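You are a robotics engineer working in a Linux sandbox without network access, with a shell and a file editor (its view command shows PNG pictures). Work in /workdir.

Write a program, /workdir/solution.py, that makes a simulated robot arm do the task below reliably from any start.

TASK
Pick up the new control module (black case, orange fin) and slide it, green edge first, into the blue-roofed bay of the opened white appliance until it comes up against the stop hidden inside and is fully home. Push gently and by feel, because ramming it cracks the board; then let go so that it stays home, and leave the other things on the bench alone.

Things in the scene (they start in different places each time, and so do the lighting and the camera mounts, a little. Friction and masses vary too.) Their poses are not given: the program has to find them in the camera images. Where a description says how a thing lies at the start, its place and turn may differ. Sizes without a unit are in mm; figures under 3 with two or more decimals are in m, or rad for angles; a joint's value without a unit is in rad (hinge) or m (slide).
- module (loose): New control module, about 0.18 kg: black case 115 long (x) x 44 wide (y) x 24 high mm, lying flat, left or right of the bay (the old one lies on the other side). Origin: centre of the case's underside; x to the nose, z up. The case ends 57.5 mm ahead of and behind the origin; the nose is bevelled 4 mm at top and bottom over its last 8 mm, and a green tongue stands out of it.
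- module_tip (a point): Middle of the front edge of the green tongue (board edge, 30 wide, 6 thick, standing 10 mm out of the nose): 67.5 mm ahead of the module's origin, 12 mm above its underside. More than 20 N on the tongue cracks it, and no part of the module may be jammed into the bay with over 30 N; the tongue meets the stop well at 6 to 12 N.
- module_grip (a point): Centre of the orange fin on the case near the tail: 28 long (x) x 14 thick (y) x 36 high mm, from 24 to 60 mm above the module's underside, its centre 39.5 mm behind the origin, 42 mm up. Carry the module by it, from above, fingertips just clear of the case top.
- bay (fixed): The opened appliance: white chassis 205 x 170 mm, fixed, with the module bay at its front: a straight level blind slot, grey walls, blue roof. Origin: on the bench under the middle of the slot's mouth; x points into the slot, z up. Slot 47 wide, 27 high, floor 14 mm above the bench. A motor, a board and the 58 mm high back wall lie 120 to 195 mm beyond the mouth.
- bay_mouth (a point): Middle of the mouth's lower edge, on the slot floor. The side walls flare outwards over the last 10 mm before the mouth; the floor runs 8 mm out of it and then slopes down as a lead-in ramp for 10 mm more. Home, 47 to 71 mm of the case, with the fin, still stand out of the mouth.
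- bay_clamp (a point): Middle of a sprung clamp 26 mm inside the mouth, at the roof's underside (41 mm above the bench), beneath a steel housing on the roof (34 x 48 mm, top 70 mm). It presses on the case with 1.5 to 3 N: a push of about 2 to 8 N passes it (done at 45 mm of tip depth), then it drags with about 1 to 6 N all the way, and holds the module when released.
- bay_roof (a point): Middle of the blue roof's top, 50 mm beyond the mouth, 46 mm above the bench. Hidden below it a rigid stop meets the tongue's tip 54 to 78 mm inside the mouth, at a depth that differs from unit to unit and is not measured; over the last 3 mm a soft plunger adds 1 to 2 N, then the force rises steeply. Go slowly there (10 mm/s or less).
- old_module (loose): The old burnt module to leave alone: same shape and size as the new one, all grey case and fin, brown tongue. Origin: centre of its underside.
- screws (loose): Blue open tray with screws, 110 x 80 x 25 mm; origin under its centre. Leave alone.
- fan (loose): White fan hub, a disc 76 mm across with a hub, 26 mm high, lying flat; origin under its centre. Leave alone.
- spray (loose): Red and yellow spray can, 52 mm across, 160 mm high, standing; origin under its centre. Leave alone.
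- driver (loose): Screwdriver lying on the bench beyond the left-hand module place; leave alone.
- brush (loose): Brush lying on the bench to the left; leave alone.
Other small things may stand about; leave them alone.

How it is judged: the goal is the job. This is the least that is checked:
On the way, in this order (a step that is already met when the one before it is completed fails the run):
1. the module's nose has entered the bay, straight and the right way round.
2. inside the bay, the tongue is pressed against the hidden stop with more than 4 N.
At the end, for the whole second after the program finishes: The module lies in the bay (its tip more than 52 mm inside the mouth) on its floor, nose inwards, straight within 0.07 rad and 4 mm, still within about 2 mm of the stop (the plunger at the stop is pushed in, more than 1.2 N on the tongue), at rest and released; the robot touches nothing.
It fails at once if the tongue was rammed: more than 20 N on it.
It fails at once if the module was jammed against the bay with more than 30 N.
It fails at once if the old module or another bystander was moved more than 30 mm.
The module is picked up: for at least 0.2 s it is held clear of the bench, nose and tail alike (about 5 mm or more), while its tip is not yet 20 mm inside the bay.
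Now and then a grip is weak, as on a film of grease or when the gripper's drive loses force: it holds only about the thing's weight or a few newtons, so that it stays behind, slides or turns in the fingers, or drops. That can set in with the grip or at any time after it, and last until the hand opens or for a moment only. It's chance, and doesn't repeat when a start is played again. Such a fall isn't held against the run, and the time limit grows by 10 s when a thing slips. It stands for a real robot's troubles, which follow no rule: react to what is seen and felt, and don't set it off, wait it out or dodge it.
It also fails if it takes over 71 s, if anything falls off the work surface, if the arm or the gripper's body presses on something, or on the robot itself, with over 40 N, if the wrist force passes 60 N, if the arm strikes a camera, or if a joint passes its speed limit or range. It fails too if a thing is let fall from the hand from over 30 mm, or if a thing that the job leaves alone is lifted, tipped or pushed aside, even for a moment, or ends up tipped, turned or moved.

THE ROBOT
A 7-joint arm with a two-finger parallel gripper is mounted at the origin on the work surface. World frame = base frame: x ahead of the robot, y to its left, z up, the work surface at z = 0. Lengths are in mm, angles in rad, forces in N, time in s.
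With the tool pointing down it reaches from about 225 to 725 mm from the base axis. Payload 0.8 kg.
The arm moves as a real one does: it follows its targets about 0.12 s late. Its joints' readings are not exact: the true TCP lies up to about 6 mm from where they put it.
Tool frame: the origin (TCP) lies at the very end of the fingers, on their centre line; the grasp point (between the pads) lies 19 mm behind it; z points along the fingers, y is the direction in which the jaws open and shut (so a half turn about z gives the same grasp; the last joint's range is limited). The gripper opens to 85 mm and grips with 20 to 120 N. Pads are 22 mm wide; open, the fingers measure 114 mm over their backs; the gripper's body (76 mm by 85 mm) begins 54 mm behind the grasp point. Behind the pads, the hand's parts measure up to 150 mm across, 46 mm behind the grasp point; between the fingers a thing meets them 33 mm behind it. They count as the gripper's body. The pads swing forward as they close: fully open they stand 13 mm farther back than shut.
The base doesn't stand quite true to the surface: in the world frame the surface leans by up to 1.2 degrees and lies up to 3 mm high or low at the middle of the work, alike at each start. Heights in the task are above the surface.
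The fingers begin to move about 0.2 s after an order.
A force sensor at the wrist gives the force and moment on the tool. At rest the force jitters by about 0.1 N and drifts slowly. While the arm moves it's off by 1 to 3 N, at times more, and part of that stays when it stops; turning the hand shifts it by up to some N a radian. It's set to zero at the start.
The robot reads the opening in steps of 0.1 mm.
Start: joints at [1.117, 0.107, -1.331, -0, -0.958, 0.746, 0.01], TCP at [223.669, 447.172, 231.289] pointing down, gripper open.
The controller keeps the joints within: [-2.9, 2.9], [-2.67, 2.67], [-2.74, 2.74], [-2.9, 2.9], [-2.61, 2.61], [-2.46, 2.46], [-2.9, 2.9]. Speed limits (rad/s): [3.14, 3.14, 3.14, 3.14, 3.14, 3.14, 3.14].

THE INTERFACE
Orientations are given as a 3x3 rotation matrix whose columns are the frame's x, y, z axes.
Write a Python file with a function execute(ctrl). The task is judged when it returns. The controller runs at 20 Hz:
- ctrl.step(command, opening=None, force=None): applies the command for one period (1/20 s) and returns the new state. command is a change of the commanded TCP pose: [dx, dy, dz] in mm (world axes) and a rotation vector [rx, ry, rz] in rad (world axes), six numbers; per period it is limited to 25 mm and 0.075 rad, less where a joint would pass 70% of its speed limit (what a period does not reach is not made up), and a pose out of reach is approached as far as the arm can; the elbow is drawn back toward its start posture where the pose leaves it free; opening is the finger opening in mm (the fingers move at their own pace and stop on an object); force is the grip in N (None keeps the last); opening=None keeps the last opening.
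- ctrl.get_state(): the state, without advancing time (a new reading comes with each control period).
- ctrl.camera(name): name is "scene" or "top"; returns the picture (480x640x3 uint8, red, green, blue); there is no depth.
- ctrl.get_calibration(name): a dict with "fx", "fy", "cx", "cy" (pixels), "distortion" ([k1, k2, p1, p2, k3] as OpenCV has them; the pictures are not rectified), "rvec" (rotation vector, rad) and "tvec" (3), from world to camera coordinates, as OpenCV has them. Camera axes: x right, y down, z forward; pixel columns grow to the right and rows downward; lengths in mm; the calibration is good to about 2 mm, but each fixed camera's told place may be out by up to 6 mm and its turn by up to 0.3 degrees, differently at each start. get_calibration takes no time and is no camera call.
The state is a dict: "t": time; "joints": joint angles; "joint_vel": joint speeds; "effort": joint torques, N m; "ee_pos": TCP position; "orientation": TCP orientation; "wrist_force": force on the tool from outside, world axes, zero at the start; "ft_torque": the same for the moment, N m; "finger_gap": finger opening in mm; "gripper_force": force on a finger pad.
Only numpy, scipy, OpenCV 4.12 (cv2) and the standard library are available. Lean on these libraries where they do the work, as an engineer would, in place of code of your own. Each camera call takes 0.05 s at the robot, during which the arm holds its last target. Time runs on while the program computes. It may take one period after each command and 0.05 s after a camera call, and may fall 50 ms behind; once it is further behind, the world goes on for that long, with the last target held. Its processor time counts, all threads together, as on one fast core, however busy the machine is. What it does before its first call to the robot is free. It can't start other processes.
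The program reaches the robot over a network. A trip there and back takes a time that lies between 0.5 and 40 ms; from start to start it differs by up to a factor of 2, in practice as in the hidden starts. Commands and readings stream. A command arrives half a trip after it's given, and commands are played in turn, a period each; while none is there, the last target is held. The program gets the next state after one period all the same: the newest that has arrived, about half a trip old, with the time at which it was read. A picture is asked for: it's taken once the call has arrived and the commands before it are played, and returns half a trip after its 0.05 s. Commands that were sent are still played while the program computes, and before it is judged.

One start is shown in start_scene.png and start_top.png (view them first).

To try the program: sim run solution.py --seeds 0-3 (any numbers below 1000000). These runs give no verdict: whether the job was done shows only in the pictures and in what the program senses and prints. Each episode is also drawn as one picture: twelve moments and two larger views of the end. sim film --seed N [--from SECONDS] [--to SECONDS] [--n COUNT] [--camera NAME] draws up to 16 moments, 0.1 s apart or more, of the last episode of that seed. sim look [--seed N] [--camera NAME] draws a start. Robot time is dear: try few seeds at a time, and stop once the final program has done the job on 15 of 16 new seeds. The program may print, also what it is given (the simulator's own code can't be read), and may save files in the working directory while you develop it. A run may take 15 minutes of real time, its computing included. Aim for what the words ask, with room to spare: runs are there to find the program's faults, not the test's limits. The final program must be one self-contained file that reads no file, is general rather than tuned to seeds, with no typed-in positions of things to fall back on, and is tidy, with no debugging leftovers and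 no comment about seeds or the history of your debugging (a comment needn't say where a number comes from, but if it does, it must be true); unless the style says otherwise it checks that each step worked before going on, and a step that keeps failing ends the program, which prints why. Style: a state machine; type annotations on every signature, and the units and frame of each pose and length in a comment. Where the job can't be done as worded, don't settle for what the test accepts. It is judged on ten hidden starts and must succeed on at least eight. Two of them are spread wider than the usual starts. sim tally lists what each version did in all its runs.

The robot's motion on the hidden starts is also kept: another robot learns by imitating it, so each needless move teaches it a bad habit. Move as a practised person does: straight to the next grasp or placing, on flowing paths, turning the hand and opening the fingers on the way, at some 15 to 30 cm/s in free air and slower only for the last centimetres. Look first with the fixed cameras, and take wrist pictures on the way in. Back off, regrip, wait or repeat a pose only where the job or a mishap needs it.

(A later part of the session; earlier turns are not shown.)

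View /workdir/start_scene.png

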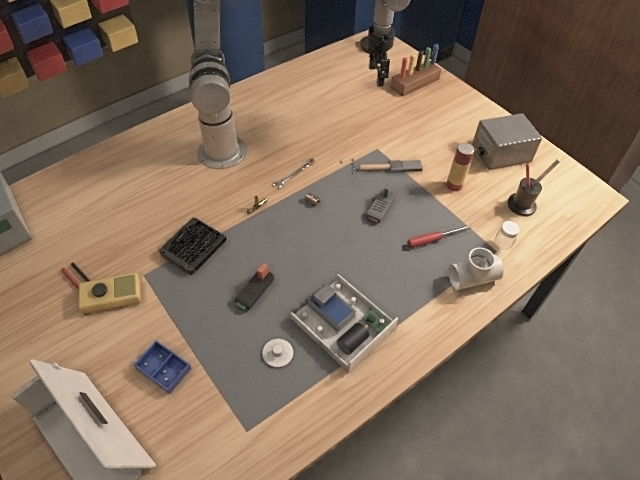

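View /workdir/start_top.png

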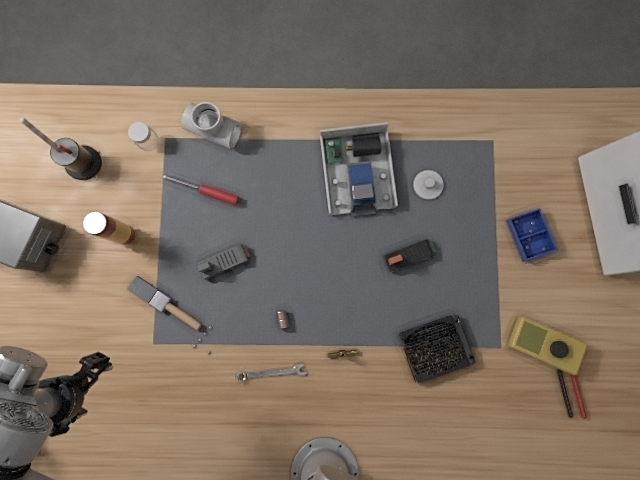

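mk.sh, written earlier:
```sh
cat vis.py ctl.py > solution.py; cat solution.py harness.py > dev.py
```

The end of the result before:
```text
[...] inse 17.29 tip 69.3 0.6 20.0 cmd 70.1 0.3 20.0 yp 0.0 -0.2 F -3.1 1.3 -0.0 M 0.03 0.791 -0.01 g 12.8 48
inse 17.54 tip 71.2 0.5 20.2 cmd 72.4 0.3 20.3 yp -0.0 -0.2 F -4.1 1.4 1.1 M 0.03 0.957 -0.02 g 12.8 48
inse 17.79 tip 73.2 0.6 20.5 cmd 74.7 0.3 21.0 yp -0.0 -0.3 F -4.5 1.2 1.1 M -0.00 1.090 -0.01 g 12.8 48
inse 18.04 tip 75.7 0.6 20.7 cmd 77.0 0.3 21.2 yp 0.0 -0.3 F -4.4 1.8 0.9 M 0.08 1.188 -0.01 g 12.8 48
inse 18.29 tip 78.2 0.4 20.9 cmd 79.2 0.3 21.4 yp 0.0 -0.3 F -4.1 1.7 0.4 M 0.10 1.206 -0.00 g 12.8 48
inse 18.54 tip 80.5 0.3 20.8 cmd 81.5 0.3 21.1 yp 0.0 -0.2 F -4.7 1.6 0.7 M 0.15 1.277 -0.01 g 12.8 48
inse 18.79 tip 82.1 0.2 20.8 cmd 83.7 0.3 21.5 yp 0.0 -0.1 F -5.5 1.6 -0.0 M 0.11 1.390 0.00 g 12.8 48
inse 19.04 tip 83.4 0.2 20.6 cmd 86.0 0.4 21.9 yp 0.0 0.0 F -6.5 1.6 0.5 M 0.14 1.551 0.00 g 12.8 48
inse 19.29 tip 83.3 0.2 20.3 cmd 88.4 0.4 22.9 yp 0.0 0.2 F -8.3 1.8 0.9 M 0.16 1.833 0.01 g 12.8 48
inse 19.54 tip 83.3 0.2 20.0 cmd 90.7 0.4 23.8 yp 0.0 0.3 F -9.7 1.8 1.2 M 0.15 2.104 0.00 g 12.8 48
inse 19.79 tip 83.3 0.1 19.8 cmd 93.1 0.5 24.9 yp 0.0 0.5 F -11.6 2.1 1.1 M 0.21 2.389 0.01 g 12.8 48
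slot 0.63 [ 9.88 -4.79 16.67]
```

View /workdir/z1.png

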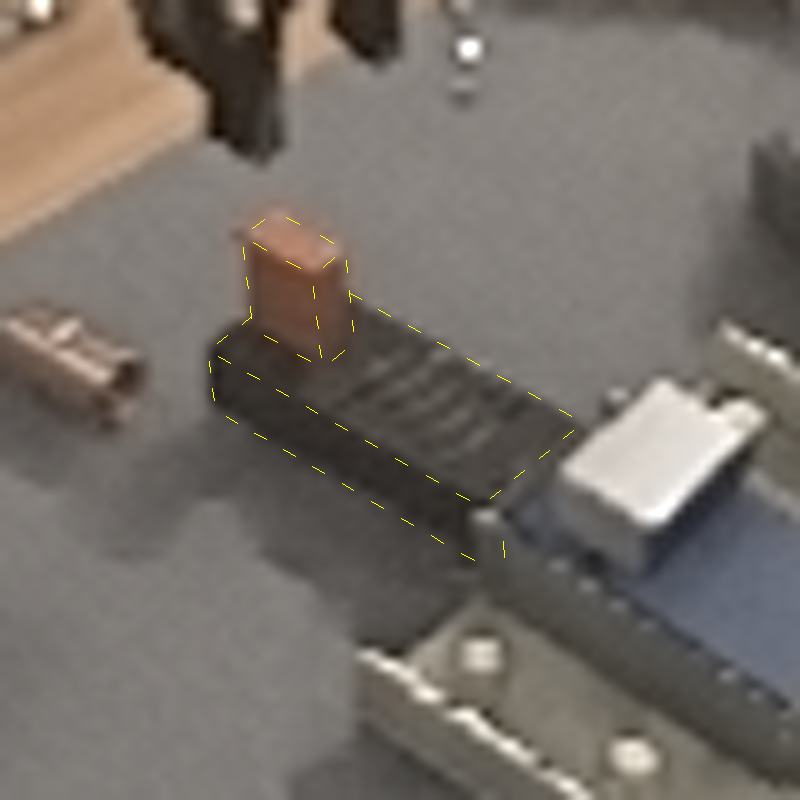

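```bash
cd /workdir; python3 - <<'E'
s=open("ctl.py").read()
def rep(a,b):
    global s
    assert a in s,a
    s=s.replace(a,b)
rep("< 0.55 * GRIP_FORCE","< 0.7 * self.arm.squeeze")
rep('lambda: arm.state["gripper_force"] > LIGHT_GRIP / 2 and not self.fin_lost())',"lambda: not self.grip_failing())")
rep('''            depth, side, _ = self.tip_for(arm.target)[:3, 3]
            level = self.hand_for(pose((depth, side, ENTRY[2])))
            arm.follow(timed(curve(arm.target, level), SLIDE_SPEED), stop=arm.guard(10.0))
''','''            level = self.hand_for(pose((self.tip_for(arm.target)[0, 3], 0, ENTRY[2])))
            binding = arm.guard(10.0)
            arm.follow(timed(curve(arm.target, level), SLIDE_SPEED), stop=lambda: binding() or self.grip_failing())
            if self.grip_failing():
                return self.mishap("the module slipped while it was being levelled", State.RELEASE)
''')
rep("(46.0, 84.0)","(46.0, 87.0)");rep("self.stop_depth - 7","self.stop_depth - 9")
rep('''    def catch_up(''','''    def relax(self) -> None:
        """Stop pressing on whatever holds the hand back. A wider gap to the target is only a fast move's lag."""
        if np.linalg.norm((self.hand - self.target)[:3, 3]) < 20 and abs(yaw_of(relative(self.hand, self.target))) < 0.04:
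            self.step(self.hand)

    def catch_up(''')
rep('''        if arm.follow([arm.hand] * 20,''','''        arm.relax()
        if arm.follow([arm.target] * 20,''')
rep("        arm.follow(timed(curve(arm.target, arm.hand), 60.0))\n","        arm.relax()\n")
open("ctl.py","w").write(s)
E
sh mk.sh; grep -c HOLD_FORCE solution.py; cat > fault.py <<'E'

_F={"on":False,"done":False,"n":0}
def _fault(s,o,f):
    k="%05d"%(int(abs(s.c.get_calibration("top")["tvec"][0])*1e6)%100000);j=s.job
    name,at=_PLAN.get(k,("",0))
    if _F["on"]:
        if o is not None and o>30:_F["on"]=False
        else: return 14.6,f
    elif not _F["done"] and s.name==name:
        _F["n"]+=1
        if name=="release": j.stop_depth=None;_F["done"]=True
        elif (_F["n"] if name=="carry" else j.tip_for(j.arm.hand)[0,3])>at:_F.update(on=True,done=True);print("INJECT",name,at)
    return o,f
E
(cat dev.py fault.py; echo '_PLAN={"18251":("carry",25),"03996":("insert",20),"81077":("release",0),"74867":("insert",33),"86376":("insert",52)}') > devf.py; sim run devf.py --seeds 3 | grep -v drawn;  python3 show.py 81077 ease,release 1 | head -24; python3 show.py 81077 grip,insert 2 14 30
```

```text
2
seed 3: ran (32.07 s, 1.84 s of it while the program computed)
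  peaks (forces smoothed over 0.04 s; joint_speed as a share of its limit): {'wrist_N': 31.0, 'joint_speed': 0.53}
  printed:
    bench 0.72 [-112.74 -148.36    0.  ]
    aim 0.79 4.4 -5.7
    home 53.5 drag 1.0 [ 0.06 13.03] [-10.5   -0.64  -1.42] 0.25
    bench 0.60 [ 35.76 -56.01   0.  ]
    16.5 s: the fingers missed the fin.
    bench 0.65 [ 17.5  -55.49   0.  ]
    19.4 s: the fingers missed the fin.
    bench 0.64 [ 16.62 -55.52   0.  ]
    22.3 s: the fingers missed the fin.
    bench 0.65 [ 18.23 -55.05   0.  ]
    25.1 s: the fingers missed the fin.
    bench 0.64 [ 27.55 -54.23   0.  ]
    27.9 s: the fingers missed the fin.
    bench 0.65 [ 17.07 -55.29   0.  ]
    FAILURE the fingers missed the fin, after 5 earlier mishaps
    81077 survey@0.0 reach@0.5 grip@4.5 carry@5.3 aim@7.6 insert@8.3 ease@12.1 release@12.2 find_again@13.3 reach@13.7 grip@15.7 release@16.5 find_again@17.3 reach@17.6 grip@18.6 release@19.4 find_again@20.2 reach@20.5 grip@21.5 release@22.3 find_again@23.1 reach@23.4 grip@24.3 release@25.1 find_again@25.9 reach@26.2 grip@27.1 release@27.9 find_again@28.7 reach@29.0 grip@30.0
1 run
ease 12.10 tip 53.5 0.1 13.0 cmd 65.0 -0.0 18.6 yp -0.0 0.4 F -11.2 -1.4 -3.0 M -0.18 2.495 -0.01 g 13.3 46
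ease 12.15 tip 53.5 0.1 12.9 cmd 58.9 0.0 16.9 yp -0.0 0.4 F -10.9 -1.2 -3.0 M -0.19 2.433 -0.01 g 13.3 46
ease 12.20 tip 53.6 0.1 13.2 cmd 54.4 0.0 15.8 yp -0.1 0.3 F -7.5 -1.5 -5.3 M -0.22 1.943 -0.02 g 13.3 46
ease 12.25 tip 53.6 0.3 13.6 cmd 51.4 0.0 15.0 yp -0.1 0.1 F -4.6 -1.6 -6.1 M -0.23 1.421 -0.06 g 13.3 46
rele 12.30 tip 53.6 0.4 14.3 cmd 50.7 0.1 14.4 yp -0.1 -0.1 F -3.4 -1.2 -6.1 M -0.16 1.081 -0.04 g 13.3 46
rele 12.35 tip 53.6 0.4 14.9 cmd 53.6 0.3 13.6 yp -0.0 -0.1 F -3.6 -1.1 -5.5 M -0.13 1.236 -0.03 g 13.3 46
rele 12.40 tip 53.5 0.4 14.2 cmd 53.6 0.3 13.6 yp -0.0 -0.0 F -4.1 -1.2 -4.0 M -0.14 1.166 -0.04 g 13.3 46
rele 12.45 tip 53.4 0.4 13.5 cmd 53.6 0.3 13.6 yp -0.1 0.0 F -3.9 -1.0 -4.6 M -0.10 1.062 -0.02 g 13.3 46
rele 12.50 tip 53.5 0.4 13.5 cmd 53.6 0.3 13.6 yp -0.1 0.0 F -4.1 -1.1 -4.6 M -0.13 1.130 -0.03 g 13.3 46
rele 12.55 tip 57.7 0.2 15.6 cmd 53.6 0.3 13.6 yp -0.1 -0.6 F 0.7 0.0 -1.7 M 0.05 -0.052 -0.01 g 18.0 0
rele 12.60 tip 61.8 -0.3 19.7 cmd 53.6 0.3 13.6 yp -0.0 -1.1 F 1.3 -0.4 0.2 M 0.00 -0.104 -0.00 g 25.3 0
rele 12.65 tip 62.2 -0.5 21.2 cmd 53.6 0.3 13.6 yp -0.0 -1.1 F -0.1 -1.0 0.8 M -0.03 0.021 -0.00 g 32.8 0
rele 12.70 tip 61.3 -0.6 19.4 cmd 53.6 0.3 13.8 yp -0.1 -1.0 F 0.8 -0.7 -0.8 M -0.06 -0.048 -0.00 g 40.2 0
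rele 12.75 tip 57.6 0.2 16.9 cmd 53.6 0.3 14.7 yp -0.1 -0.5 F -1.0 -0.6 -1.6 M 0.00 0.108 -0.00 g 45.7 0
rele 12.80 tip 57.0 0.6 17.4 cmd 53.6 0.3 17.0 yp -0.1 -0.4 F -0.6 -0.3 -0.6 M 0.01 0.051 -0.01 g 45.9 0
rele 12.85 tip 57.2 0.5 18.9 cmd 53.6 0.3 21.2 yp -0.1 -0.4 F 0.9 -0.6 -0.9 M -0.02 -0.059 0.00 g 45.9 0
rele 12.90 tip 54.5 0.9 19.9 cmd 53.6 0.3 27.7 yp -0.1 -0.0 F 0.4 -0.3 -1.8 M -0.03 0.028 -0.00 g 45.9 0
rele 12.95 tip 51.9 1.4 23.2 cmd 53.6 0.2 36.5 yp -0.1 0.3 F 0.1 -0.2 -2.3 M -0.01 0.061 0.00 g 45.9 0
rele 13.00 tip 51.4 1.4 30.7 cmd 53.6 0.2 47.4 yp -0.1 0.4 F -0.6 -0.2 -2.3 M -0.01 0.051 -0.01 g 45.9 0
rele 13.05 tip 52.6 0.9 42.1 cmd 53.6 0.2 59.3 yp -0.1 0.2 F -0.1 -0.4 -1.6 M 0.00 0.032 -0.01 g 45.9 0
rele 13.10 tip 54.3 0.1 55.7 cmd 53.6 0.2 70.6 yp -0.1 -0.0 F -0.2 -0.9 -0.9 M -0.02 0.013 -0.01 g 45.9 0
rele 13.15 tip 55.9 -0.3 69.2 cmd 53.6 0.2 79.7 yp -0.1 -0.3 F 0.8 -0.9 -0.2 M -0.02 0.009 0.00 g 45.9 0
rele 13.20 tip 57.0 -0.6 80.5 cmd 53.6 0.2 85.4 yp -0.1 -0.5 F -0.2 -0.2 0.7 M -0.01 0.010 -0.00 g 45.9 0
rele 13.25 tip 57.4 -0.6 88.0 cmd 53.6 0.2 88.2 yp -0.1 -0.6 F -0.5 -0.8 0.8 M -0.01 0.010 -0.00 g 45.9 0
grip 15.75 tip 38.3 -57.3 3.2 cmd 39.5 -58.3 0.0 yp -31.9 0.2 F -8.6 -3.5 19.3 M -0.12 1.686 0.21 g 46.1 10
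grip 15.85 tip 38.3 -57.3 3.2 cmd 39.5 -58.3 0.0 yp -31.9 0.2 F -9.0 -3.6 20.0 M -0.12 1.755 0.21 g 46.1 10
grip 15.95 tip 39.5 -55.6 3.8 cmd 39.5 -58.3 0.0 yp -31.9 0.2 F -10.7 2.0 21.7 M 1.01 2.148 0.28 g 41.4 11
grip 16.05 tip 40.3 -56.1 5.5 cmd 39.5 -58.3 0.0 yp -32.0 0.0 F -11.0 -4.9 25.4 M 0.04 1.848 0.10 g 29.3 20
grip 16.15 tip 40.1 -57.1 5.6 cmd 39.5 -58.3 0.0 yp -32.0 -0.0 F -10.2 -5.8 27.4 M -0.34 1.779 0.11 g 27.7 21
grip 16.25 tip 47.8 -58.9 8.1 cmd 39.5 -58.3 0.0 yp -31.7 -1.0 F -4.1 -0.7 27.6 M 0.60 0.874 0.47 g 23.0 31
grip 16.35 tip 47.9 -58.8 8.2 cmd 39.5 -58.3 0.0 yp -31.7 -1.1 F -3.9 0.7 21.9 M 0.82 0.878 0.47 g 23.0 29
grip 16.45 tip 47.9 -58.8 8.3 cmd 39.5 -58.3 0.0 yp -31.6 -1.1 F -4.0 -0.9 23.4 M 0.47 0.853 0.46 g 23.0 30
grip 18.68 tip 21.1 -58.3 1.4 cmd 20.9 -58.3 0.0 yp -39.4 -0.0 F -5.7 -3.7 13.9 M -0.34 1.040 0.11 g 46.1 7
grip 18.78 tip 21.1 -58.3 1.4 cmd 20.9 -58.3 0.0 yp -39.4 -0.0 F -5.8 -3.9 14.0 M -0.37 1.064 0.11 g 46.1 8
grip 18.88 tip 22.4 -56.9 2.0 cmd 20.9 -58.3 0.0 yp -39.4 -0.0 F -7.6 0.3 17.4 M 0.41 1.471 0.18 g 41.4 10
grip 18.98 tip 23.3 -56.4 4.6 cmd 20.9 -58.3 0.0 yp -39.5 -0.1 F -10.3 -3.4 24.4 M 0.41 1.671 0.03 g 31.0 24
grip 19.08 tip 23.6 -56.8 5.0 cmd 20.9 -58.3 0.0 yp -39.4 -0.2 F -8.2 -5.3 25.6 M -0.08 1.430 0.07 g 30.7 24
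grip 19.18 tip 23.6 -57.0 4.8 cmd 20.9 -58.3 0.0 yp -39.4 -0.2 F -8.9 -4.7 26.4 M 0.26 1.587 0.11 g 30.7 25
grip 19.28 tip 23.6 -57.0 4.8 cmd 20.9 -58.3 0.0 yp -39.4 -0.2 F -9.1 -4.1 26.8 M 0.38 1.639 0.13 g 30.7 25
grip 19.38 tip 23.6 -56.9 4.9 cmd 20.9 -58.3 0.0 yp -39.4 -0.2 F -8.7 -4.6 26.6 M 0.24 1.573 0.11 g 30.7 25
grip 21.52 tip 19.4 -58.6 1.2 cmd 20.0 -58.3 0.0 yp -39.7 0.1 F -6.2 -4.1 15.5 M -0.37 1.181 0.12 g 46.1 8
grip 21.62 tip 19.4 -58.7 1.3 cmd 20.0 -58.3 0.0 yp -39.7 0.1 F -6.3 -4.6 15.7 M -0.40 1.206 0.12 g 46.1 8
grip 21.72 tip 20.8 -57.2 1.8 cmd 20.0 -58.3 0.0 yp -39.7 0.0 F -8.3 0.6 19.4 M 0.52 1.652 0.20 g 41.4 10
grip 21.82 tip 22.5 -55.1 3.5 cmd 20.0 -58.3 0.0 yp -39.6 -0.1 F -10.2 0.3 23.5 M 0.96 1.868 0.18 g 33.4 21
grip 21.92 tip 22.5 -55.2 3.5 cmd 20.0 -58.3 0.0 yp -39.6 -0.1 F -9.5 -1.4 24.0 M 0.59 1.707 0.18 g 33.4 21
grip 22.02 tip 22.5 -55.3 3.4 cmd 20.0 -58.3 0.0 yp -39.6 -0.1 F -10.0 -0.6 24.1 M 0.77 1.799 0.20 g 33.4 21
grip 22.12 tip 22.5 -55.3 3.4 cmd 20.0 -58.3 0.0 yp -39.6 -0.1 F -10.0 -0.3 24.2 M 0.86 1.838 0.21 g 33.4 21
grip 22.22 tip 22.5 -55.3 3.4 cmd 20.0 -58.3 0.0 yp -39.6 -0.1 F -10.0 -0.6 24.1 M 0.80 1.813 0.20 g 33.4 21
grip 24.38 tip 21.0 -58.1 1.6 cmd 21.6 -57.8 0.0 yp -38.9 0.1 F -7.0 -4.1 16.5 M -0.36 1.249 0.13 g 46.1 9
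grip 24.48 tip 21.1 -58.1 1.5 cmd 21.6 -57.8 0.0 yp -38.9 0.1 F -7.1 -4.2 16.7 M -0.38 1.273 0.14 g 46.1 9
grip 24.57 tip 22.5 -56.5 2.1 cmd 21.6 -57.8 0.0 yp -38.8 0.0 F -9.2 0.5 19.3 M 0.61 1.709 0.22 g 41.4 10
grip 24.68 tip 24.1 -54.9 3.7 cmd 21.6 -57.8 0.0 yp -38.7 -0.1 F -10.1 0.2 22.4 M 1.03 1.907 0.23 g 34.0 21
grip 24.77 tip 24.1 -54.8 3.6 cmd 21.6 -57.8 0.0 yp -38.7 -0.1 F -9.5 -1.9 23.7 M 0.57 1.742 0.18 g 34.0 21
grip 24.88 tip 24.0 -54.9 3.5 cmd 21.6 -57.8 0.0 yp -38.7 -0.1 F -10.0 -1.1 24.1 M 0.76 1.808 0.20 g 34.0 22
grip 24.98 tip 24.0 -55.0 3.5 cmd 21.6 -57.8 0.0 yp -38.7 -0.1 F -10.2 -0.5 24.2 M 0.89 1.875 0.22 g 34.0 22
grip 25.07 tip 24.0 -54.9 3.5 cmd 21.6 -57.8 0.0 yp -38.7 -0.1 F -10.1 -0.7 24.1 M 0.81 1.843 0.22 g 34.0 21
grip 27.17 tip 30.6 -57.0 3.0 cmd 31.2 -56.7 0.1 yp -34.7 0.1 F -7.2 -4.1 18.5 M -0.21 1.393 0.17 g 46.1 10
grip 27.27 tip 30.7 -57.0 3.0 cmd 31.2 -56.7 0.1 yp -34.7 0.1 F -7.8 -4.6 19.6 M -0.30 1.489 0.17 g 46.1 10
grip 27.37 tip 32.0 -55.2 3.6 cmd 31.2 -56.7 0.1 yp -34.6 0.0 F -9.6 1.1 21.5 M 0.80 1.919 0.25 g 41.4 11
grip 27.47 tip 34.1 -53.5 5.1 cmd 31.2 -56.7 0.1 yp -34.6 -0.2 F -8.8 -1.4 22.7 M 0.58 1.705 0.16 g 31.6 19
grip 27.57 tip 34.2 -53.8 5.2 cmd 31.2 -56.7 0.1 yp -34.5 -0.2 F -8.8 -2.1 24.4 M 0.41 1.593 0.20 g 31.6 20
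grip 27.67 tip 34.1 -53.9 5.0 cmd 31.2 -56.7 0.1 yp -34.5 -0.1 F -9.4 -0.6 25.9 M 0.89 1.805 0.25 g 31.6 21
grip 27.77 tip 34.1 -54.0 5.0 cmd 31.2 -56.7 0.1 yp -34.6 -0.1 F -9.7 -0.3 25.8 M 0.99 1.842 0.26 g 31.6 20
grip 27.87 tip 34.1 -53.9 5.0 cmd 31.2 -56.7 0.1 yp -34.5 -0.1 F -9.1 -1.2 25.6 M 0.75 1.742 0.23 g 31.6 20
Exception ignored on flushing sys.stdout:
BrokenPipeError: [Errno 32] Broken pipe
```

```bash
cd /workdir; python3 - <<'E'
s=open("ctl.py").read()
def cut(a,b,new):
    global s
    i=s.index(a);j=s.index(b,i);s=s[:i]+new+s[j:]
def rep(a,b):
    global s
    assert a in s,a
    s=s.replace(a,b)
rep("        depth, side, _ = self.seen_tip()\n","        outline = apply(relative(self.bay, self.module), MODULE.pieces[:, 2])\n        on_chassis = np.any(np.all(np.abs(outline - CHASSIS_MIDDLE) < CHASSIS_HALF - 3, axis=1))\n")
rep("not (-10 < depth < 100 and abs(side) < 20)","not on_chassis")
rep("lying flat, away from the bay's mouth.","lying flat, clear of the appliance.")
rep("(np.abs(in_bay - (92.5, 0, 0)) - (102.5, 85, 70))","(np.abs(in_bay - CHASSIS_MIDDLE) - CHASSIS_HALF)")
rep("pivot=pose((92, 0, 0))","pivot=pose(CHASSIS_MIDDLE)")
rep("MODULE_LOAD = ","CHASSIS_MIDDLE, CHASSIS_HALF = np.array([92.5, 0, 0]), np.array([102.5, 85, 70])  # its extent, bay frame, mm\nMODULE_LOAD = ")
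cut("        if self.arm.follow(self.route(goal, 0 * UP","        return State.GRIP",'''        path = self.route(goal, 0 * UP, drop * UP, HAND_OUTLINE, 0.1)
        self.sight_doubted = True
        if not (arm.follow(path[:-10], OPENING, arm.guard(12.0)) and arm.follow(path[-10:], OPENING, arm.guard(6.0))):
            return self.mishap("the hand met something on its way to the fin", State.RELEASE)
        arm.catch_up(2.5)
''')
rep("        goal = self.module @ GRASP\n","        arm = self.arm\n        goal = self.module @ GRASP\n")
rep("        drop = min(110.0, self.arm.target[2, 3] - goal[2, 3])\n        self.arm.squeeze","        drop = min(110.0, arm.target[2, 3] - goal[2, 3])  # mm\n        arm.squeeze")
rep("        self.held = np.linalg.inv(GRASP)\n        if self.in_slot","        self.held, self.sight_doubted = np.linalg.inv(GRASP), False\n        if self.in_slot")
rep("        self.fin_span = 0.0","        self.sight_doubted = False  # the fingers have not found the fin where it was last seen\n        self.fin_span = 0.0")
rep('''        cameras = self.look("scene")
        if self.find_on_bench(cameras, 0.5) or self.find_in_slot(cameras):
            return State.REACH
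''','''        if not self.sight_doubted:
            cameras = self.look("scene")
            if self.find_in_slot(cameras) or self.find_on_bench(cameras, 0.5):
                return State.REACH
''')
rep("self.find_on_bench(cameras, 0.4) or self.find_in_slot(cameras)","self.find_in_slot(cameras) or self.find_on_bench(cameras, 0.4)")
rep('''            excess = -self.contact()[0][0] - HOLD_FORCE
''','''            force, _ = self.contact()
            excess, propped = -force[0] - HOLD_FORCE, force[2] + MODULE_LOAD[0, 2]  # N
''')
rep("[-1.3 * excess, 0, 0, 0, 0, 0]","[-1.3 * excess, 0, 0.2 * propped - SINK * excess, 0, 0, 0]")
rep("HOLD_FORCE = 3.5","HOLD_FORCE = 3.0")
open("ctl.py","w").write(s)
E
cat >> mk.sh <<'E'
(cat dev.py fault.py; echo '_PLAN={"18251":("carry",25),"03996":("insert",20),"81077":("release",0),"74867":("insert",33),"86376":("insert",52)}') > devf.py
E
sh mk.sh; sim run devf.py --seeds 3 | grep -v drawn;  python3 show.py 81077 ease,release 1 0 12.9; python3 show.py 81077 grip,insert,ease 2 14 17.5
```

```text
seed 3: ran (19.44 s, 0.33 s of it while the program computed)
  peaks (forces smoothed over 0.04 s; joint_speed as a share of its limit): {'wrist_N': 11.58, 'joint_speed': 0.53}
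  printed:
    bench 0.72 [-112.51 -148.23   -0.  ]
    aim 0.79 4.3 -5.6
    home 53.5 drag 1.2 [ 0.17 13.28] [-9.98 -0.2  -1.67] 0.21
    slot 0.84 [59.48 -1.44 14.  ]
    home 60.4 drag 3.5 [-0.41 14.18] [-11.56  -0.38   3.46] 0.08
    slot 0.86 [60.91 -1.48 14.  ]
    The module is home, its tip about 61 mm inside the bay.
    81077 survey@0.0 reach@0.4 grip@4.5 carry@5.3 aim@7.6 insert@8.3 ease@11.9 release@12.2 find_again@13.2 reach@13.3 grip@14.2 insert@15.3 ease@16.8 release@17.0 check@18.1
1 run
ease 11.96 tip 53.5 0.2 13.3 cmd 64.1 0.0 18.5 yp -0.0 0.3 F -10.7 -0.7 -3.2 M -0.11 2.373 0.01 g 13.3 46
ease 12.01 tip 53.5 0.2 13.3 cmd 58.2 0.1 16.1 yp -0.0 0.3 F -10.5 -0.8 -3.0 M -0.10 2.359 0.01 g 13.3 46
ease 12.06 tip 53.6 0.2 13.3 cmd 54.0 0.1 14.4 yp -0.1 0.1 F -8.0 -1.3 -4.0 M -0.17 1.889 -0.01 g 13.3 46
ease 12.11 tip 53.6 0.2 13.4 cmd 51.0 0.1 13.3 yp -0.1 -0.1 F -5.1 -1.2 -3.8 M -0.20 1.432 -0.03 g 13.3 46
ease 12.16 tip 53.6 0.2 13.7 cmd 49.9 0.1 12.6 yp -0.1 -0.3 F -3.1 -1.0 -5.8 M -0.12 1.063 -0.03 g 13.3 46
rele 12.21 tip 53.6 0.3 13.7 cmd 50.3 0.1 12.4 yp -0.1 -0.3 F -2.6 -0.9 -5.5 M -0.14 0.905 -0.05 g 13.3 46
rele 12.26 tip 53.6 0.3 13.6 cmd 53.6 0.2 13.7 yp -0.1 -0.3 F -2.5 -1.1 -5.1 M -0.14 0.908 -0.04 g 13.3 46
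rele 12.31 tip 53.5 0.3 13.6 cmd 53.6 0.2 13.7 yp -0.1 -0.3 F -2.6 -1.0 -5.3 M -0.12 0.932 -0.03 g 13.3 46
rele 12.36 tip 53.6 0.3 13.7 cmd 53.6 0.2 13.7 yp -0.1 -0.3 F -2.7 -1.1 -5.2 M -0.14 0.963 -0.05 g 13.3 46
rele 12.41 tip 53.6 0.3 13.7 cmd 53.6 0.2 13.7 yp -0.1 -0.3 F -2.8 -1.1 -5.3 M -0.11 0.981 -0.04 g 13.3 46
rele 12.46 tip 57.0 0.2 15.5 cmd 53.6 0.2 13.7 yp -0.0 -0.8 F 0.3 -0.2 -2.4 M 0.03 -0.014 -0.01 g 18.0 0
rele 12.51 tip 60.7 -0.2 19.3 cmd 53.6 0.2 13.7 yp -0.0 -1.3 F 0.9 -0.1 0.1 M 0.01 -0.071 -0.00 g 25.3 0
rele 12.56 tip 61.4 -0.5 20.7 cmd 53.6 0.2 13.7 yp -0.0 -1.4 F 0.4 -0.4 0.8 M -0.01 0.019 0.00 g 32.8 0
rele 12.61 tip 60.5 -0.8 19.0 cmd 53.6 0.2 13.9 yp -0.0 -1.3 F 0.8 -1.2 -1.0 M -0.06 -0.035 -0.01 g 40.2 0
rele 12.66 tip 57.2 0.0 16.7 cmd 53.6 0.2 14.7 yp -0.1 -0.8 F -1.4 -0.6 -1.2 M -0.01 0.109 -0.01 g 45.7 0
rele 12.71 tip 56.7 0.5 17.2 cmd 53.6 0.2 17.0 yp -0.0 -0.7 F -0.3 -0.0 -0.9 M 0.01 0.039 -0.00 g 45.9 0
rele 12.76 tip 56.8 0.4 18.7 cmd 53.6 0.2 21.2 yp -0.0 -0.7 F 0.7 -0.7 -0.7 M -0.02 -0.038 -0.01 g 45.9 0
rele 12.81 tip 54.2 0.6 19.8 cmd 53.6 0.2 27.6 yp -0.1 -0.3 F -0.1 -0.6 -1.1 M -0.02 0.019 -0.00 g 45.9 0
rele 12.86 tip 51.8 1.1 23.1 cmd 53.5 0.2 36.4 yp -0.1 0.0 F -1.1 -0.3 -2.6 M -0.01 0.061 -0.00 g 45.9 0
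grip 14.22 tip 63.8 -1.1 14.6 cmd 63.8 -1.5 14.0 yp -0.4 0.0 F 0.0 -0.6 -0.5 M -0.01 0.019 -0.01 g 45.9 0
grip 14.32 tip 64.5 -1.2 15.1 cmd 63.8 -1.5 14.0 yp -0.4 -0.1 F -0.1 -0.4 -0.5 M -0.01 0.014 -0.00 g 45.9 0
grip 14.43 tip 64.4 -1.2 14.9 cmd 63.8 -1.5 14.0 yp -0.4 -0.1 F 0.1 -0.7 -0.6 M -0.02 0.022 -0.01 g 41.3 0
grip 14.53 tip 64.3 -1.2 14.7 cmd 63.8 -1.5 14.0 yp -0.4 -0.1 F -0.2 -0.3 -0.7 M -0.01 0.028 -0.00 g 27.5 0
grip 14.62 tip 64.2 -1.3 14.6 cmd 63.8 -1.5 14.0 yp -0.4 -0.1 F -0.3 -0.5 -0.6 M -0.01 0.029 -0.00 g 21.2 0
grip 14.72 tip 64.0 -1.5 14.2 cmd 63.8 -1.5 14.0 yp -0.4 -0.0 F -0.5 -0.2 -0.6 M -0.01 0.027 0.01 g 16.2 0
grip 14.82 tip 63.7 -0.8 14.1 cmd 63.8 -1.5 14.0 yp -0.3 0.0 F -1.2 -0.2 0.6 M 0.16 0.130 0.04 g 13.7 22
grip 14.93 tip 59.4 -0.9 14.2 cmd 59.5 -1.4 14.0 yp -0.3 0.0 F -1.1 0.2 0.5 M 0.28 0.106 0.05 g 13.7 22
grip 15.03 tip 59.4 -0.9 14.2 cmd 59.5 -0.9 14.3 yp -0.3 0.0 F -1.1 0.6 0.3 M 0.34 0.094 0.07 g 13.7 22
grip 15.12 tip 59.4 -0.8 14.2 cmd 59.5 -0.2 14.6 yp -0.3 0.0 F -1.0 0.1 0.5 M 0.28 0.098 0.02 g 13.7 22
grip 15.22 tip 59.4 -0.7 14.2 cmd 59.5 0.0 14.7 yp -0.1 0.0 F -1.1 -0.1 0.9 M 0.21 0.116 0.01 g 13.5 35
grip 15.32 tip 59.4 -0.6 14.2 cmd 59.5 0.0 14.7 yp -0.1 0.0 F -1.0 0.0 1.3 M 0.21 0.087 0.00 g 13.3 46
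inse 15.43 tip 59.4 -0.6 14.2 cmd 60.0 0.0 15.0 yp -0.1 0.0 F -0.8 0.1 0.9 M 0.23 0.098 -0.00 g 13.3 46
inse 15.53 tip 59.4 -0.6 14.2 cmd 60.9 0.0 15.2 yp -0.1 0.0 F -0.9 -0.0 0.9 M 0.22 0.101 -0.01 g 13.3 46
inse 15.62 tip 59.4 -0.6 14.2 cmd 61.8 0.0 15.4 yp -0.1 0.1 F -1.7 -0.3 1.1 M 0.12 0.244 -0.02 g 13.3 46
inse 15.72 tip 59.4 -0.6 14.1 cmd 62.7 0.0 15.7 yp -0.1 0.2 F -2.6 -0.7 1.2 M 0.04 0.421 -0.02 g 13.3 46
inse 15.82 tip 59.5 -0.5 14.1 cmd 63.7 0.0 16.2 yp -0.0 0.2 F -3.5 -1.0 1.2 M -0.00 0.629 -0.02 g 13.3 46
inse 15.93 tip 60.3 -0.5 14.2 cmd 64.6 0.0 16.8 yp -0.0 0.2 F -4.2 -1.0 0.7 M -0.03 0.773 -0.03 g 13.3 46
inse 16.02 tip 60.3 -0.5 14.2 cmd 65.6 0.0 17.2 yp -0.0 0.2 F -5.8 -1.0 0.4 M -0.01 1.055 -0.03 g 13.3 46
inse 16.12 tip 60.3 -0.5 14.2 cmd 66.5 0.0 17.9 yp -0.0 0.3 F -6.3 -0.9 0.2 M -0.01 1.209 -0.04 g 13.3 46
inse 16.23 tip 60.4 -0.5 14.3 cmd 67.5 0.0 18.4 yp -0.0 0.3 F -6.7 -1.0 0.2 M -0.05 1.285 -0.05 g 13.3 46
inse 16.32 tip 60.4 -0.5 14.3 cmd 68.4 0.0 18.7 yp -0.0 0.3 F -7.6 -0.9 0.4 M -0.04 1.442 -0.06 g 13.3 46
inse 16.43 tip 60.4 -0.5 14.2 cmd 69.4 0.0 19.1 yp -0.0 0.3 F -8.8 -0.9 0.9 M -0.02 1.622 -0.05 g 13.3 46
inse 16.52 tip 60.4 -0.4 14.2 cmd 70.3 0.0 19.8 yp -0.0 0.4 F -9.3 -0.9 0.9 M -0.04 1.746 -0.06 g 13.3 46
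inse 16.62 tip 60.4 -0.4 14.2 cmd 71.3 0.0 20.2 yp -0.1 0.4 F -9.9 -0.9 0.8 M -0.06 1.865 -0.05 g 13.3 46
inse 16.73 tip 60.4 -0.5 14.2 cmd 72.2 0.0 20.6 yp -0.1 0.4 F -10.8 -0.9 1.2 M -0.06 2.030 -0.07 g 13.3 46
inse 16.82 tip 60.4 -0.4 14.2 cmd 73.2 0.0 21.2 yp -0.1 0.5 F -11.5 -0.9 1.1 M -0.06 2.149 -0.06 g 13.3 46
ease 16.93 tip 60.4 -0.4 14.2 cmd 66.3 -0.1 18.6 yp -0.1 0.4 F -11.5 -0.5 1.7 M -0.05 2.174 -0.06 g 13.3 46
ease 17.02 tip 60.5 -0.4 14.5 cmd 57.6 -0.3 15.3 yp -0.1 -0.1 F -3.9 -1.5 -1.7 M -0.17 0.931 -0.09 g 13.3 46
```

```bash
cd /workdir; python3 - <<'E'
s=open("ctl.py").read()
def cut(a,b,new):
    global s
    i=s.index(a);j=s.index(b,i);s=s[:i]+new+s[j:]
def rep(a,b):
    global s
    assert a in s,a
    s=s.replace(a,b)
cut("    def insert(","    def release(",'''    def insert(self) -> State:
        """Slide the module in, past the clamp, until the push rises steeply at the stop."""
        self.tip, self.push = self.tip_for(self.arm.target), 0.0
        depths, pushes, blocked = [], [], 0
        for _ in range(round(15 / PERIOD)):
            depth = self.depth()
            depths.append(depth)
            pushes.append(self.push)
            if self.grip_failing() or depth > FELT_HOME[1]:
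                return self.mishap("the fingers slid on the fin", State.RELEASE)
            # The drag (N) is what the push was just before the plunger's 3 mm.
            drag = np.interp(depth - 4, np.maximum.accumulate(depths), pushes, left=3.5)
            if depth > FELT_HOME[0] and self.push > np.clip(drag, 2, 7) + SEAT_FORCE:
                print("home %.1f drag %.1f" % (depth, drag), self.tip_for(self.arm.hand)[1:3, 3], *self.contact())
                self.stop_depth = depth
                return State.EASE
            limit = np.interp(depth, *PUSH_LIMITS)
            blocked = blocked + 1 if self.push > limit - 2.5 else 0
            if blocked * PERIOD > 1.0 or np.linalg.norm(self.contact()[0][1:]) > JAM_FORCE:
                break
            self.slide(min(np.interp(depth, SLOWING, (SLIDE_SPEED, SEAT_SPEED)), 3 * (limit - self.push)))
        return self.mishap("the module jammed short of the stop", State.BACK_OUT)

    def ease(self) -> State:
        """Ease the push, so that the arm won't spring, and rest the module on the floor, so that it won't creep."""
        for _ in range(round(2.0 / PERIOD)):
            force, _ = self.contact()
            excess = -force[0] - HOLD_FORCE  # N
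            if (excess < 1.2 and force[2] > RESTING[0] - 0.5) or self.grip_failing():
                break
            self.slide(min(-4.5 * excess, SEAT_SPEED))
        print("eased %.1f" % self.depth(), *self.contact())
        if self.depth() < self.stop_depth - 0.8:
            self.stop_depth = None
            return self.mishap("the module came off the stop", State.INSERT)
        return State.RELEASE

''')
rep("    def clearance(",'''    def slide(self, speed: float) -> None:
        """Move the module along the slot at `speed` (mm/s) for a period, yielding sideways, up and in pitch."""
        force, moment = self.contact()
        self.push += 0.5 * (-force[0] - self.push)
        if speed > 0:
            speed *= np.interp(abs(moment), (0.4, 0.8), (1.0, 0.2))  # leave it time to rock free if it binds
        support = RESTING if self.depth() > SLOWING[1] else (-2.0, 2.0)  # N
        velocity = np.array([speed, 2.0 * beyond(force[1], -0.8, 0.8), 0.7 * beyond(force[2], *support)])  # mm/s
        rocking = THROAT @ pose(pitch=PERIOD * 0.04 * beyond(moment, -0.15, 0.15)) @ np.linalg.inv(THROAT)
        self.tip = pose(PERIOD * velocity) @ rocking @ self.tip
        self.arm.step(self.hand_for(self.tip) @ pose((0, 0, SINK * self.push), pitch=-DIP * self.push))

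    def clearance(''')
rep("    def contact(",'''    def depth(self) -> float:
        """How far the held module's tip is inside the mouth (mm), going by the joints."""
        return float(self.tip_for(self.arm.hand)[0, 3])

    def contact(''')
rep("        self.in_slot = False  #","        self.tip = pose()  # where the module's TIP frame is being slid to, bay frame\n        self.push = 0.0  # smoothed force along the slot, N\n        self.in_slot = False  #")
rep("JAM_FORCE = 14.0  # N","RESTING = (1.5, 3.5)  # N with which the bay bears up a module that rests on its floor\nJAM_FORCE = 14.0  # N\nPUSH_LIMITS = (20, 30, 45, 46), (10, 14, 14, 18)  # by depth (mm), N: at the mouth, the clamp and the stop")
open("ctl.py","w").write(s)
E
sh mk.sh; sim run devf.py --seeds 3 | grep -v drawn;  python3 show.py 81077 insert,ease,release 2 9.8 13.8; python3 show.py 81077 grip,insert,ease 4 14.5 19
```

```text
seed 3: ran (22.13 s, 0.42 s of it while the program computed)
  peaks (forces smoothed over 0.04 s; joint_speed as a share of its limit): {'wrist_N': 12.45, 'joint_speed': 0.53}
  printed:
    bench 0.72 [-112.51 -148.23   -0.  ]
    aim 0.75 8.5 -5.7
    home 57.6 drag 0.6 [-0.03 12.62] [-10.44   0.04   3.94] 0.30147928353715736
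    eased 57.6 [-2.89  0.1   1.25] 0.18641548118768247
    slot 0.88 [60.71 -1.56 14.  ]
    home 61.5 drag 3.5 [-0.53 14.14] [-11.92  -1.     4.53] 0.14146202191871238
    eased 61.6 [-3.1   1.28  1.04] 0.26387233371779917
    slot 0.84 [59.6  -1.58 14.  ]
    The module is home, its tip about 60 mm inside the bay.
    81077 survey@0.0 reach@0.5 grip@4.6 carry@5.4 aim@7.7 insert@8.4 ease@12.3 release@13.3 find_again@14.4 reach@14.5 grip@15.4 insert@16.6 ease@18.1 release@19.7 check@20.8
1 run
inse 9.80 tip 32.3 -0.1 14.5 cmd 34.4 0.0 14.7 yp 0.0 0.0 F -0.4 -0.4 -1.8 M -0.01 0.081 0.00 g 13.3 46
inse 9.90 tip 35.4 -0.1 14.5 cmd 37.4 0.0 14.7 yp 0.0 0.0 F -0.3 -0.7 -1.7 M -0.01 0.084 -0.01 g 13.3 46
inse 10.00 tip 37.3 0.1 13.8 cmd 40.4 0.0 14.7 yp 0.0 0.2 F -0.7 -0.4 -2.6 M -0.00 0.239 -0.00 g 13.3 46
inse 10.10 tip 39.3 0.2 13.0 cmd 43.2 0.0 14.8 yp -0.0 0.3 F -1.0 -0.3 -3.5 M -0.01 0.416 -0.00 g 13.3 46
inse 10.20 tip 40.9 0.3 12.6 cmd 45.5 0.0 15.0 yp 0.0 0.4 F -2.5 -0.6 -3.1 M 0.02 0.614 0.00 g 13.3 46
inse 10.30 tip 44.2 0.1 13.1 cmd 47.4 0.0 15.5 yp 0.0 0.2 F -1.2 -0.7 -4.7 M -0.00 0.531 -0.01 g 13.3 46
inse 10.40 tip 46.3 0.1 13.9 cmd 48.4 0.0 15.1 yp 0.0 0.0 F -1.2 -0.1 -5.5 M -0.00 0.571 0.00 g 13.3 46
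inse 10.50 tip 47.9 0.1 14.1 cmd 49.3 0.0 14.7 yp 0.0 -0.0 F -1.5 -0.5 -4.8 M -0.01 0.560 -0.01 g 13.3 46
inse 10.60 tip 49.0 0.1 13.9 cmd 50.2 0.0 14.5 yp 0.0 -0.0 F -1.2 -0.4 -5.4 M -0.00 0.556 -0.00 g 13.3 46
inse 10.70 tip 50.2 0.0 14.0 cmd 51.1 0.0 14.0 yp 0.0 -0.1 F -0.9 -0.6 -5.5 M -0.00 0.550 -0.00 g 13.3 46
inse 10.80 tip 51.4 0.0 13.8 cmd 52.0 0.0 13.5 yp 0.0 -0.1 F -1.1 -0.4 -5.1 M -0.00 0.525 -0.00 g 13.3 46
inse 10.90 tip 52.5 -0.0 13.5 cmd 52.9 0.0 13.1 yp -0.0 -0.1 F -1.1 -0.6 -4.9 M -0.00 0.492 -0.01 g 13.3 46
inse 11.00 tip 53.5 -0.0 13.2 cmd 53.8 0.0 12.8 yp -0.0 -0.1 F -0.8 -0.5 -4.7 M -0.00 0.478 -0.01 g 13.3 46
inse 11.10 tip 54.5 -0.1 13.2 cmd 54.7 0.0 12.4 yp 0.0 -0.1 F -1.1 -0.5 -3.9 M 0.01 0.481 -0.00 g 13.3 46
inse 11.20 tip 54.7 -0.0 13.0 cmd 55.6 0.0 12.3 yp 0.0 -0.0 F -2.5 -0.3 -1.9 M 0.02 0.675 0.01 g 13.3 46
inse 11.30 tip 55.2 -0.1 13.0 cmd 56.6 0.0 12.6 yp 0.0 -0.0 F -3.3 -0.6 -1.2 M 0.05 0.784 0.01 g 13.3 46
inse 11.40 tip 55.7 -0.1 13.1 cmd 57.5 0.0 13.1 yp 0.0 -0.1 F -3.6 -0.4 -1.1 M 0.04 0.840 0.01 g 13.3 46
inse 11.50 tip 56.6 -0.1 13.1 cmd 58.4 0.0 13.2 yp -0.0 -0.1 F -4.1 -0.3 -0.9 M 0.03 0.908 0.01 g 13.3 46
inse 11.60 tip 57.6 -0.0 13.2 cmd 59.4 0.0 13.5 yp -0.0 -0.2 F -4.4 -0.5 -0.2 M 0.03 0.983 -0.00 g 13.3 47
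inse 11.70 tip 57.6 -0.1 13.0 cmd 60.3 -0.0 13.6 yp -0.0 -0.1 F -6.4 -0.4 1.5 M 0.05 1.263 0.01 g 13.3 47
inse 11.80 tip 57.6 -0.0 13.0 cmd 61.3 -0.0 14.3 yp 0.0 -0.1 F -7.6 -0.3 1.8 M 0.06 1.471 0.01 g 13.3 47
inse 11.90 tip 57.7 -0.1 13.0 cmd 62.2 0.0 15.1 yp -0.0 -0.1 F -7.6 -0.7 1.2 M -0.01 1.504 0.01 g 13.3 47
inse 12.00 tip 57.7 -0.0 13.0 cmd 63.2 -0.0 15.3 yp -0.0 -0.0 F -8.2 -0.5 1.2 M -0.02 1.653 0.02 g 13.3 47
inse 12.10 tip 57.6 -0.0 12.8 cmd 64.1 0.0 15.6 yp -0.0 0.1 F -9.2 -0.6 1.8 M -0.02 1.768 0.02 g 13.3 47
inse 12.20 tip 57.6 -0.0 12.7 cmd 65.0 0.0 16.1 yp -0.0 0.2 F -10.0 -0.5 1.9 M -0.03 1.878 0.02 g 13.3 47
inse 12.30 tip 57.6 -0.1 12.7 cmd 66.0 0.0 16.5 yp -0.0 0.2 F -10.6 -0.6 2.0 M -0.03 2.012 0.02 g 13.3 47
ease 12.40 tip 57.6 -0.0 12.6 cmd 66.9 0.0 16.8 yp -0.0 0.3 F -11.2 -0.7 2.6 M -0.04 2.143 0.02 g 13.3 47
ease 12.50 tip 57.7 -0.0 12.8 cmd 63.5 0.0 17.2 yp -0.0 0.2 F -10.2 -1.0 1.5 M -0.09 2.070 0.02 g 13.3 47
ease 12.60 tip 57.9 -0.0 13.4 cmd 60.2 0.0 17.0 yp -0.0 -0.2 F -6.5 -1.3 -2.8 M -0.19 1.686 -0.01 g 13.3 46
ease 12.70 tip 57.9 0.1 13.6 cmd 58.2 0.0 15.5 yp -0.0 -0.4 F -4.8 -1.7 -3.7 M -0.23 1.299 -0.04 g 13.3 46
ease 12.80 tip 57.8 0.1 13.6 cmd 57.3 -0.0 13.9 yp -0.0 -0.3 F -4.4 -1.7 -2.8 M -0.21 1.185 -0.04 g 13.3 46
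ease 12.90 tip 57.8 0.1 13.4 cmd 56.7 -0.1 13.2 yp -0.1 -0.3 F -4.0 -1.5 -2.6 M -0.22 1.008 -0.04 g 13.3 46
ease 13.00 tip 57.7 0.1 13.3 cmd 56.4 -0.2 12.7 yp -0.1 -0.2 F -3.6 -1.4 -2.9 M -0.18 0.883 -0.06 g 13.3 46
ease 13.10 tip 57.6 0.1 13.2 cmd 56.3 -0.2 12.3 yp -0.1 -0.1 F -3.4 -1.0 -2.6 M -0.10 0.800 -0.06 g 13.3 46
ease 13.20 tip 57.6 0.1 13.1 cmd 56.2 -0.2 11.9 yp -0.0 -0.1 F -3.2 -0.8 -1.8 M -0.03 0.754 -0.05 g 13.3 46
ease 13.30 tip 57.6 0.1 13.0 cmd 56.3 -0.2 11.7 yp -0.0 -0.1 F -3.3 -0.5 -1.1 M 0.03 0.723 -0.05 g 13.3 46
rele 13.40 tip 57.6 0.1 12.9 cmd 56.4 -0.2 11.6 yp -0.0 -0.0 F -3.2 -0.3 -0.4 M 0.09 0.718 -0.03 g 13.3 47
rele 13.50 tip 57.6 0.1 13.0 cmd 57.6 0.1 13.0 yp -0.0 -0.0 F -3.2 -0.2 -0.7 M 0.08 0.718 -0.03 g 13.3 47
rele 13.60 tip 57.6 0.1 13.0 cmd 57.6 0.1 13.0 yp -0.0 -0.0 F -3.2 -0.2 -0.8 M 0.08 0.723 -0.04 g 13.3 47
rele 13.70 tip 61.8 -0.4 15.3 cmd 57.6 0.1 13.0 yp 0.0 -0.6 F 0.7 -0.6 -0.4 M -0.02 -0.056 -0.00 g 25.3 0
rele 13.80 tip 61.9 -0.7 15.3 cmd 57.6 0.1 13.1 yp 0.0 -0.6 F 0.4 -0.9 0.0 M -0.04 -0.048 -0.00 g 40.2 0
grip 15.42 tip 69.3 -1.1 14.7 cmd 69.2 -1.6 14.0 yp -0.1 0.0 F 0.0 -0.6 -0.8 M -0.02 0.021 -0.01 g 45.9 0
grip 15.62 tip 69.8 -1.4 14.9 cmd 69.2 -1.6 14.0 yp -0.1 -0.1 F 0.0 -0.3 -0.5 M -0.01 0.018 -0.00 g 41.3 0
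grip 15.82 tip 69.6 -1.4 14.6 cmd 69.2 -1.6 14.0 yp -0.1 -0.1 F 0.2 -0.5 -0.3 M -0.01 0.007 -0.01 g 21.2 0
grip 16.02 tip 69.0 -0.8 14.1 cmd 69.2 -1.6 14.0 yp -0.0 0.0 F -1.2 -0.0 1.1 M 0.22 0.150 0.04 g 13.7 23
grip 16.22 tip 60.5 -0.9 14.1 cmd 60.7 -1.0 14.3 yp -0.0 0.0 F -1.3 0.6 1.0 M 0.35 0.170 0.07 g 13.7 23
grip 16.42 tip 60.5 -0.9 14.1 cmd 60.7 -0.0 14.7 yp -0.1 0.0 F -1.7 -0.1 1.7 M 0.22 0.215 0.07 g 13.7 23
inse 16.62 tip 60.4 -0.9 14.2 cmd 60.7 -0.0 14.7 yp -0.1 0.0 F -1.8 -0.3 2.1 M 0.18 0.238 0.03 g 13.3 46
inse 16.82 tip 60.5 -0.8 14.3 cmd 62.6 -0.0 15.8 yp -0.1 0.0 F -2.3 -0.8 1.2 M 0.08 0.336 0.01 g 13.3 46
inse 17.02 tip 60.5 -0.8 14.2 cmd 64.5 -0.0 16.1 yp -0.1 0.1 F -3.6 -1.0 0.6 M -0.06 0.606 -0.02 g 13.3 46
inse 17.22 tip 61.4 -0.6 14.3 cmd 66.3 -0.0 16.8 yp -0.1 0.1 F -5.4 -1.0 0.3 M -0.13 1.077 -0.06 g 13.3 46
inse 17.42 tip 61.4 -0.6 14.2 cmd 68.3 -0.0 18.1 yp -0.1 0.2 F -6.9 -1.3 0.7 M -0.20 1.329 -0.08 g 13.3 46
inse 17.62 tip 61.4 -0.6 14.2 cmd 70.2 -0.0 18.7 yp -0.1 0.2 F -8.4 -1.2 0.9 M -0.19 1.612 -0.08 g 13.3 46
inse 17.82 tip 61.4 -0.6 14.2 cmd 72.1 -0.0 19.7 yp -0.1 0.3 F -10.0 -1.2 1.5 M -0.21 1.892 -0.09 g 13.3 46
inse 18.02 tip 61.5 -0.5 14.2 cmd 74.0 -0.0 20.5 yp -0.1 0.4 F -11.4 -1.4 2.0 M -0.23 2.151 -0.09 g 13.3 46
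ease 18.22 tip 61.6 -0.5 14.4 cmd 70.8 -0.1 21.4 yp -0.1 0.3 F -10.2 -2.2 0.6 M -0.30 2.134 -0.11 g 13.3 46
ease 18.42 tip 61.8 -0.3 15.1 cmd 65.0 -0.4 19.1 yp -0.1 -0.4 F -4.4 -2.3 -4.8 M -0.36 1.261 -0.14 g 13.3 45
ease 18.62 tip 61.7 -0.2 14.8 cmd 63.5 -0.8 16.8 yp -0.1 -0.3 F -4.3 -2.0 -3.4 M -0.32 1.159 -0.13 g 13.3 45
ease 18.82 tip 61.7 -0.1 14.8 cmd 62.3 -1.1 16.3 yp 0.0 -0.3 F -3.9 -1.4 -4.3 M -0.20 1.099 -0.13 g 13.3 45
```

```bash
cd /workdir; (cat dev.py fault.py; echo '_PLAN={"74867":("release",0),"31644":("release",0)}') > devg.py; sim run devg.py --seeds 4,9 | grep -v drawn; cat > prof.py <<'E'
import sys,pickle
from solution import *
np.set_printoptions(precision=1,suppress=True,linewidth=220)
for k in sys.argv[1:]:
    d=pickle.load(open(f"data/r{k}.pkl","rb"));segs=[];prev=""
    for s in d["L"]:
        if s["name"]=="insert":
            if prev!="insert":segs.append([])
            w=pose(s["ee_pos"]);w[:3,:3]=s["orientation"]@FLIP;t=relative(s["bay"],relative(BENCH,w)@s["held"]@TIP);segs[-1].append(np.r_[t[0,3],s["wrist_force"]@w[:3,:3]])
        prev=s["name"]
    a=np.array(segs[0]);z=a[a[:,0]<25,1:].mean(0);x=a[:,0]-a[-1,0];E=[-16,-12,-9,-6,-3.6,-2.8,-2,-1,-.15]
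    print(k,"push",np.array([(z[0]-a[(x>l)&(x<=h),1]).mean() for l,h in zip(E,E[1:])]),"Fz",np.array([(a[(x>l)&(x<=h),3]-z[2]).mean() for l,h in zip(E,E[1:])]),[round(s[-1][0]-s[0][0],2) for s in segs[1:]])
E
python3 prof.py 74867 31644 81077
```

```text
seed 4: ran (21.57 s, 0.36 s of it while the program computed)
  peaks (forces smoothed over 0.04 s; joint_speed as a share of its limit): {'wrist_N': 12.57, 'joint_speed': 0.32}
  printed:
    bench 0.56 [-129.95  332.93    0.  ]
    aim 0.58 -6.8 -4.5
    home 63.9 drag 1.5 [-0.11 13.43] [-10.63   0.18   4.91] 0.022618133749280345
    eased 64.0 [-3.99 -0.19  1.02] 0.30173968648573124
    slot 0.57 [69.36  0.15 14.  ]
    home 70.3 drag 3.5 [-0.14 14.1 ] [-12.01   0.6    4.96] 0.019335174459943705
    eased 70.4 [-3.61 -1.76  1.49] 0.2672040592584102
    slot 0.60 [68.58 -1.53 14.  ]
    The module is home, its tip about 69 mm inside the bay.
    74867 survey@0.0 reach@0.5 grip@2.9 carry@3.7 aim@5.8 insert@6.5 ease@11.3 release@12.7 find_again@13.8 reach@13.9 grip@14.8 insert@15.9 ease@17.4 release@19.2 check@20.2
seed 9: ran (25.72 s, 0.38 s of it while the program computed)
  peaks (forces smoothed over 0.04 s; joint_speed as a share of its limit): {'wrist_N': 12.31, 'joint_speed': 0.36}
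  printed:
    bench 0.70 [-135.02 -385.18    0.  ]
    aim 0.59 6.1 1.7
    home 71.2 drag 2.2 [ 1.23 12.14] [-10.63  -0.34   4.74] 0.07475233680227844
    eased 71.4 [-3.01 -0.34  2.31] 0.29852737704677745
    slot 0.85 [73.84 -1.52 14.  ]
    home 75.0 drag 3.5 [ 0.15 14.23] [-12.07   0.96   4.53] -0.004903194736279648
    eased 75.2 [-3.06 -1.56  1.39] 0.14340359222762544
    slot 0.88 [73.45 -0.85 14.  ]
    The module is home, its tip about 73 mm inside the bay.
    31644 survey@0.0 reach@0.5 grip@4.7 carry@5.5 aim@8.9 insert@9.6 ease@15.3 release@17.1 find_again@18.2 reach@18.2 grip@19.1 insert@20.3 ease@21.8 release@23.3 check@24.4
2 run
74867 push [0.8 1.3 1.8 1.7 2.7 3.8 4.  4.2] Fz [-1.5  0.4  2.1  3.3  4.5  5.5  4.7  4.1] [np.float64(1.03)]
31644 push [1.3 2.  2.4 2.1 2.6 3.3 3.2 3.3] Fz [0.6 3.5 4.7 4.6 5.1 5.6 4.6 3.4] [np.float64(1.48)]
81077 push [1.1 1.1 0.8 0.7 1.4 3.  3.6 3.8] Fz [-2.9 -3.2 -3.4 -2.7 -0.9  0.7  1.1  1.8] [np.float64(1.01)]
```

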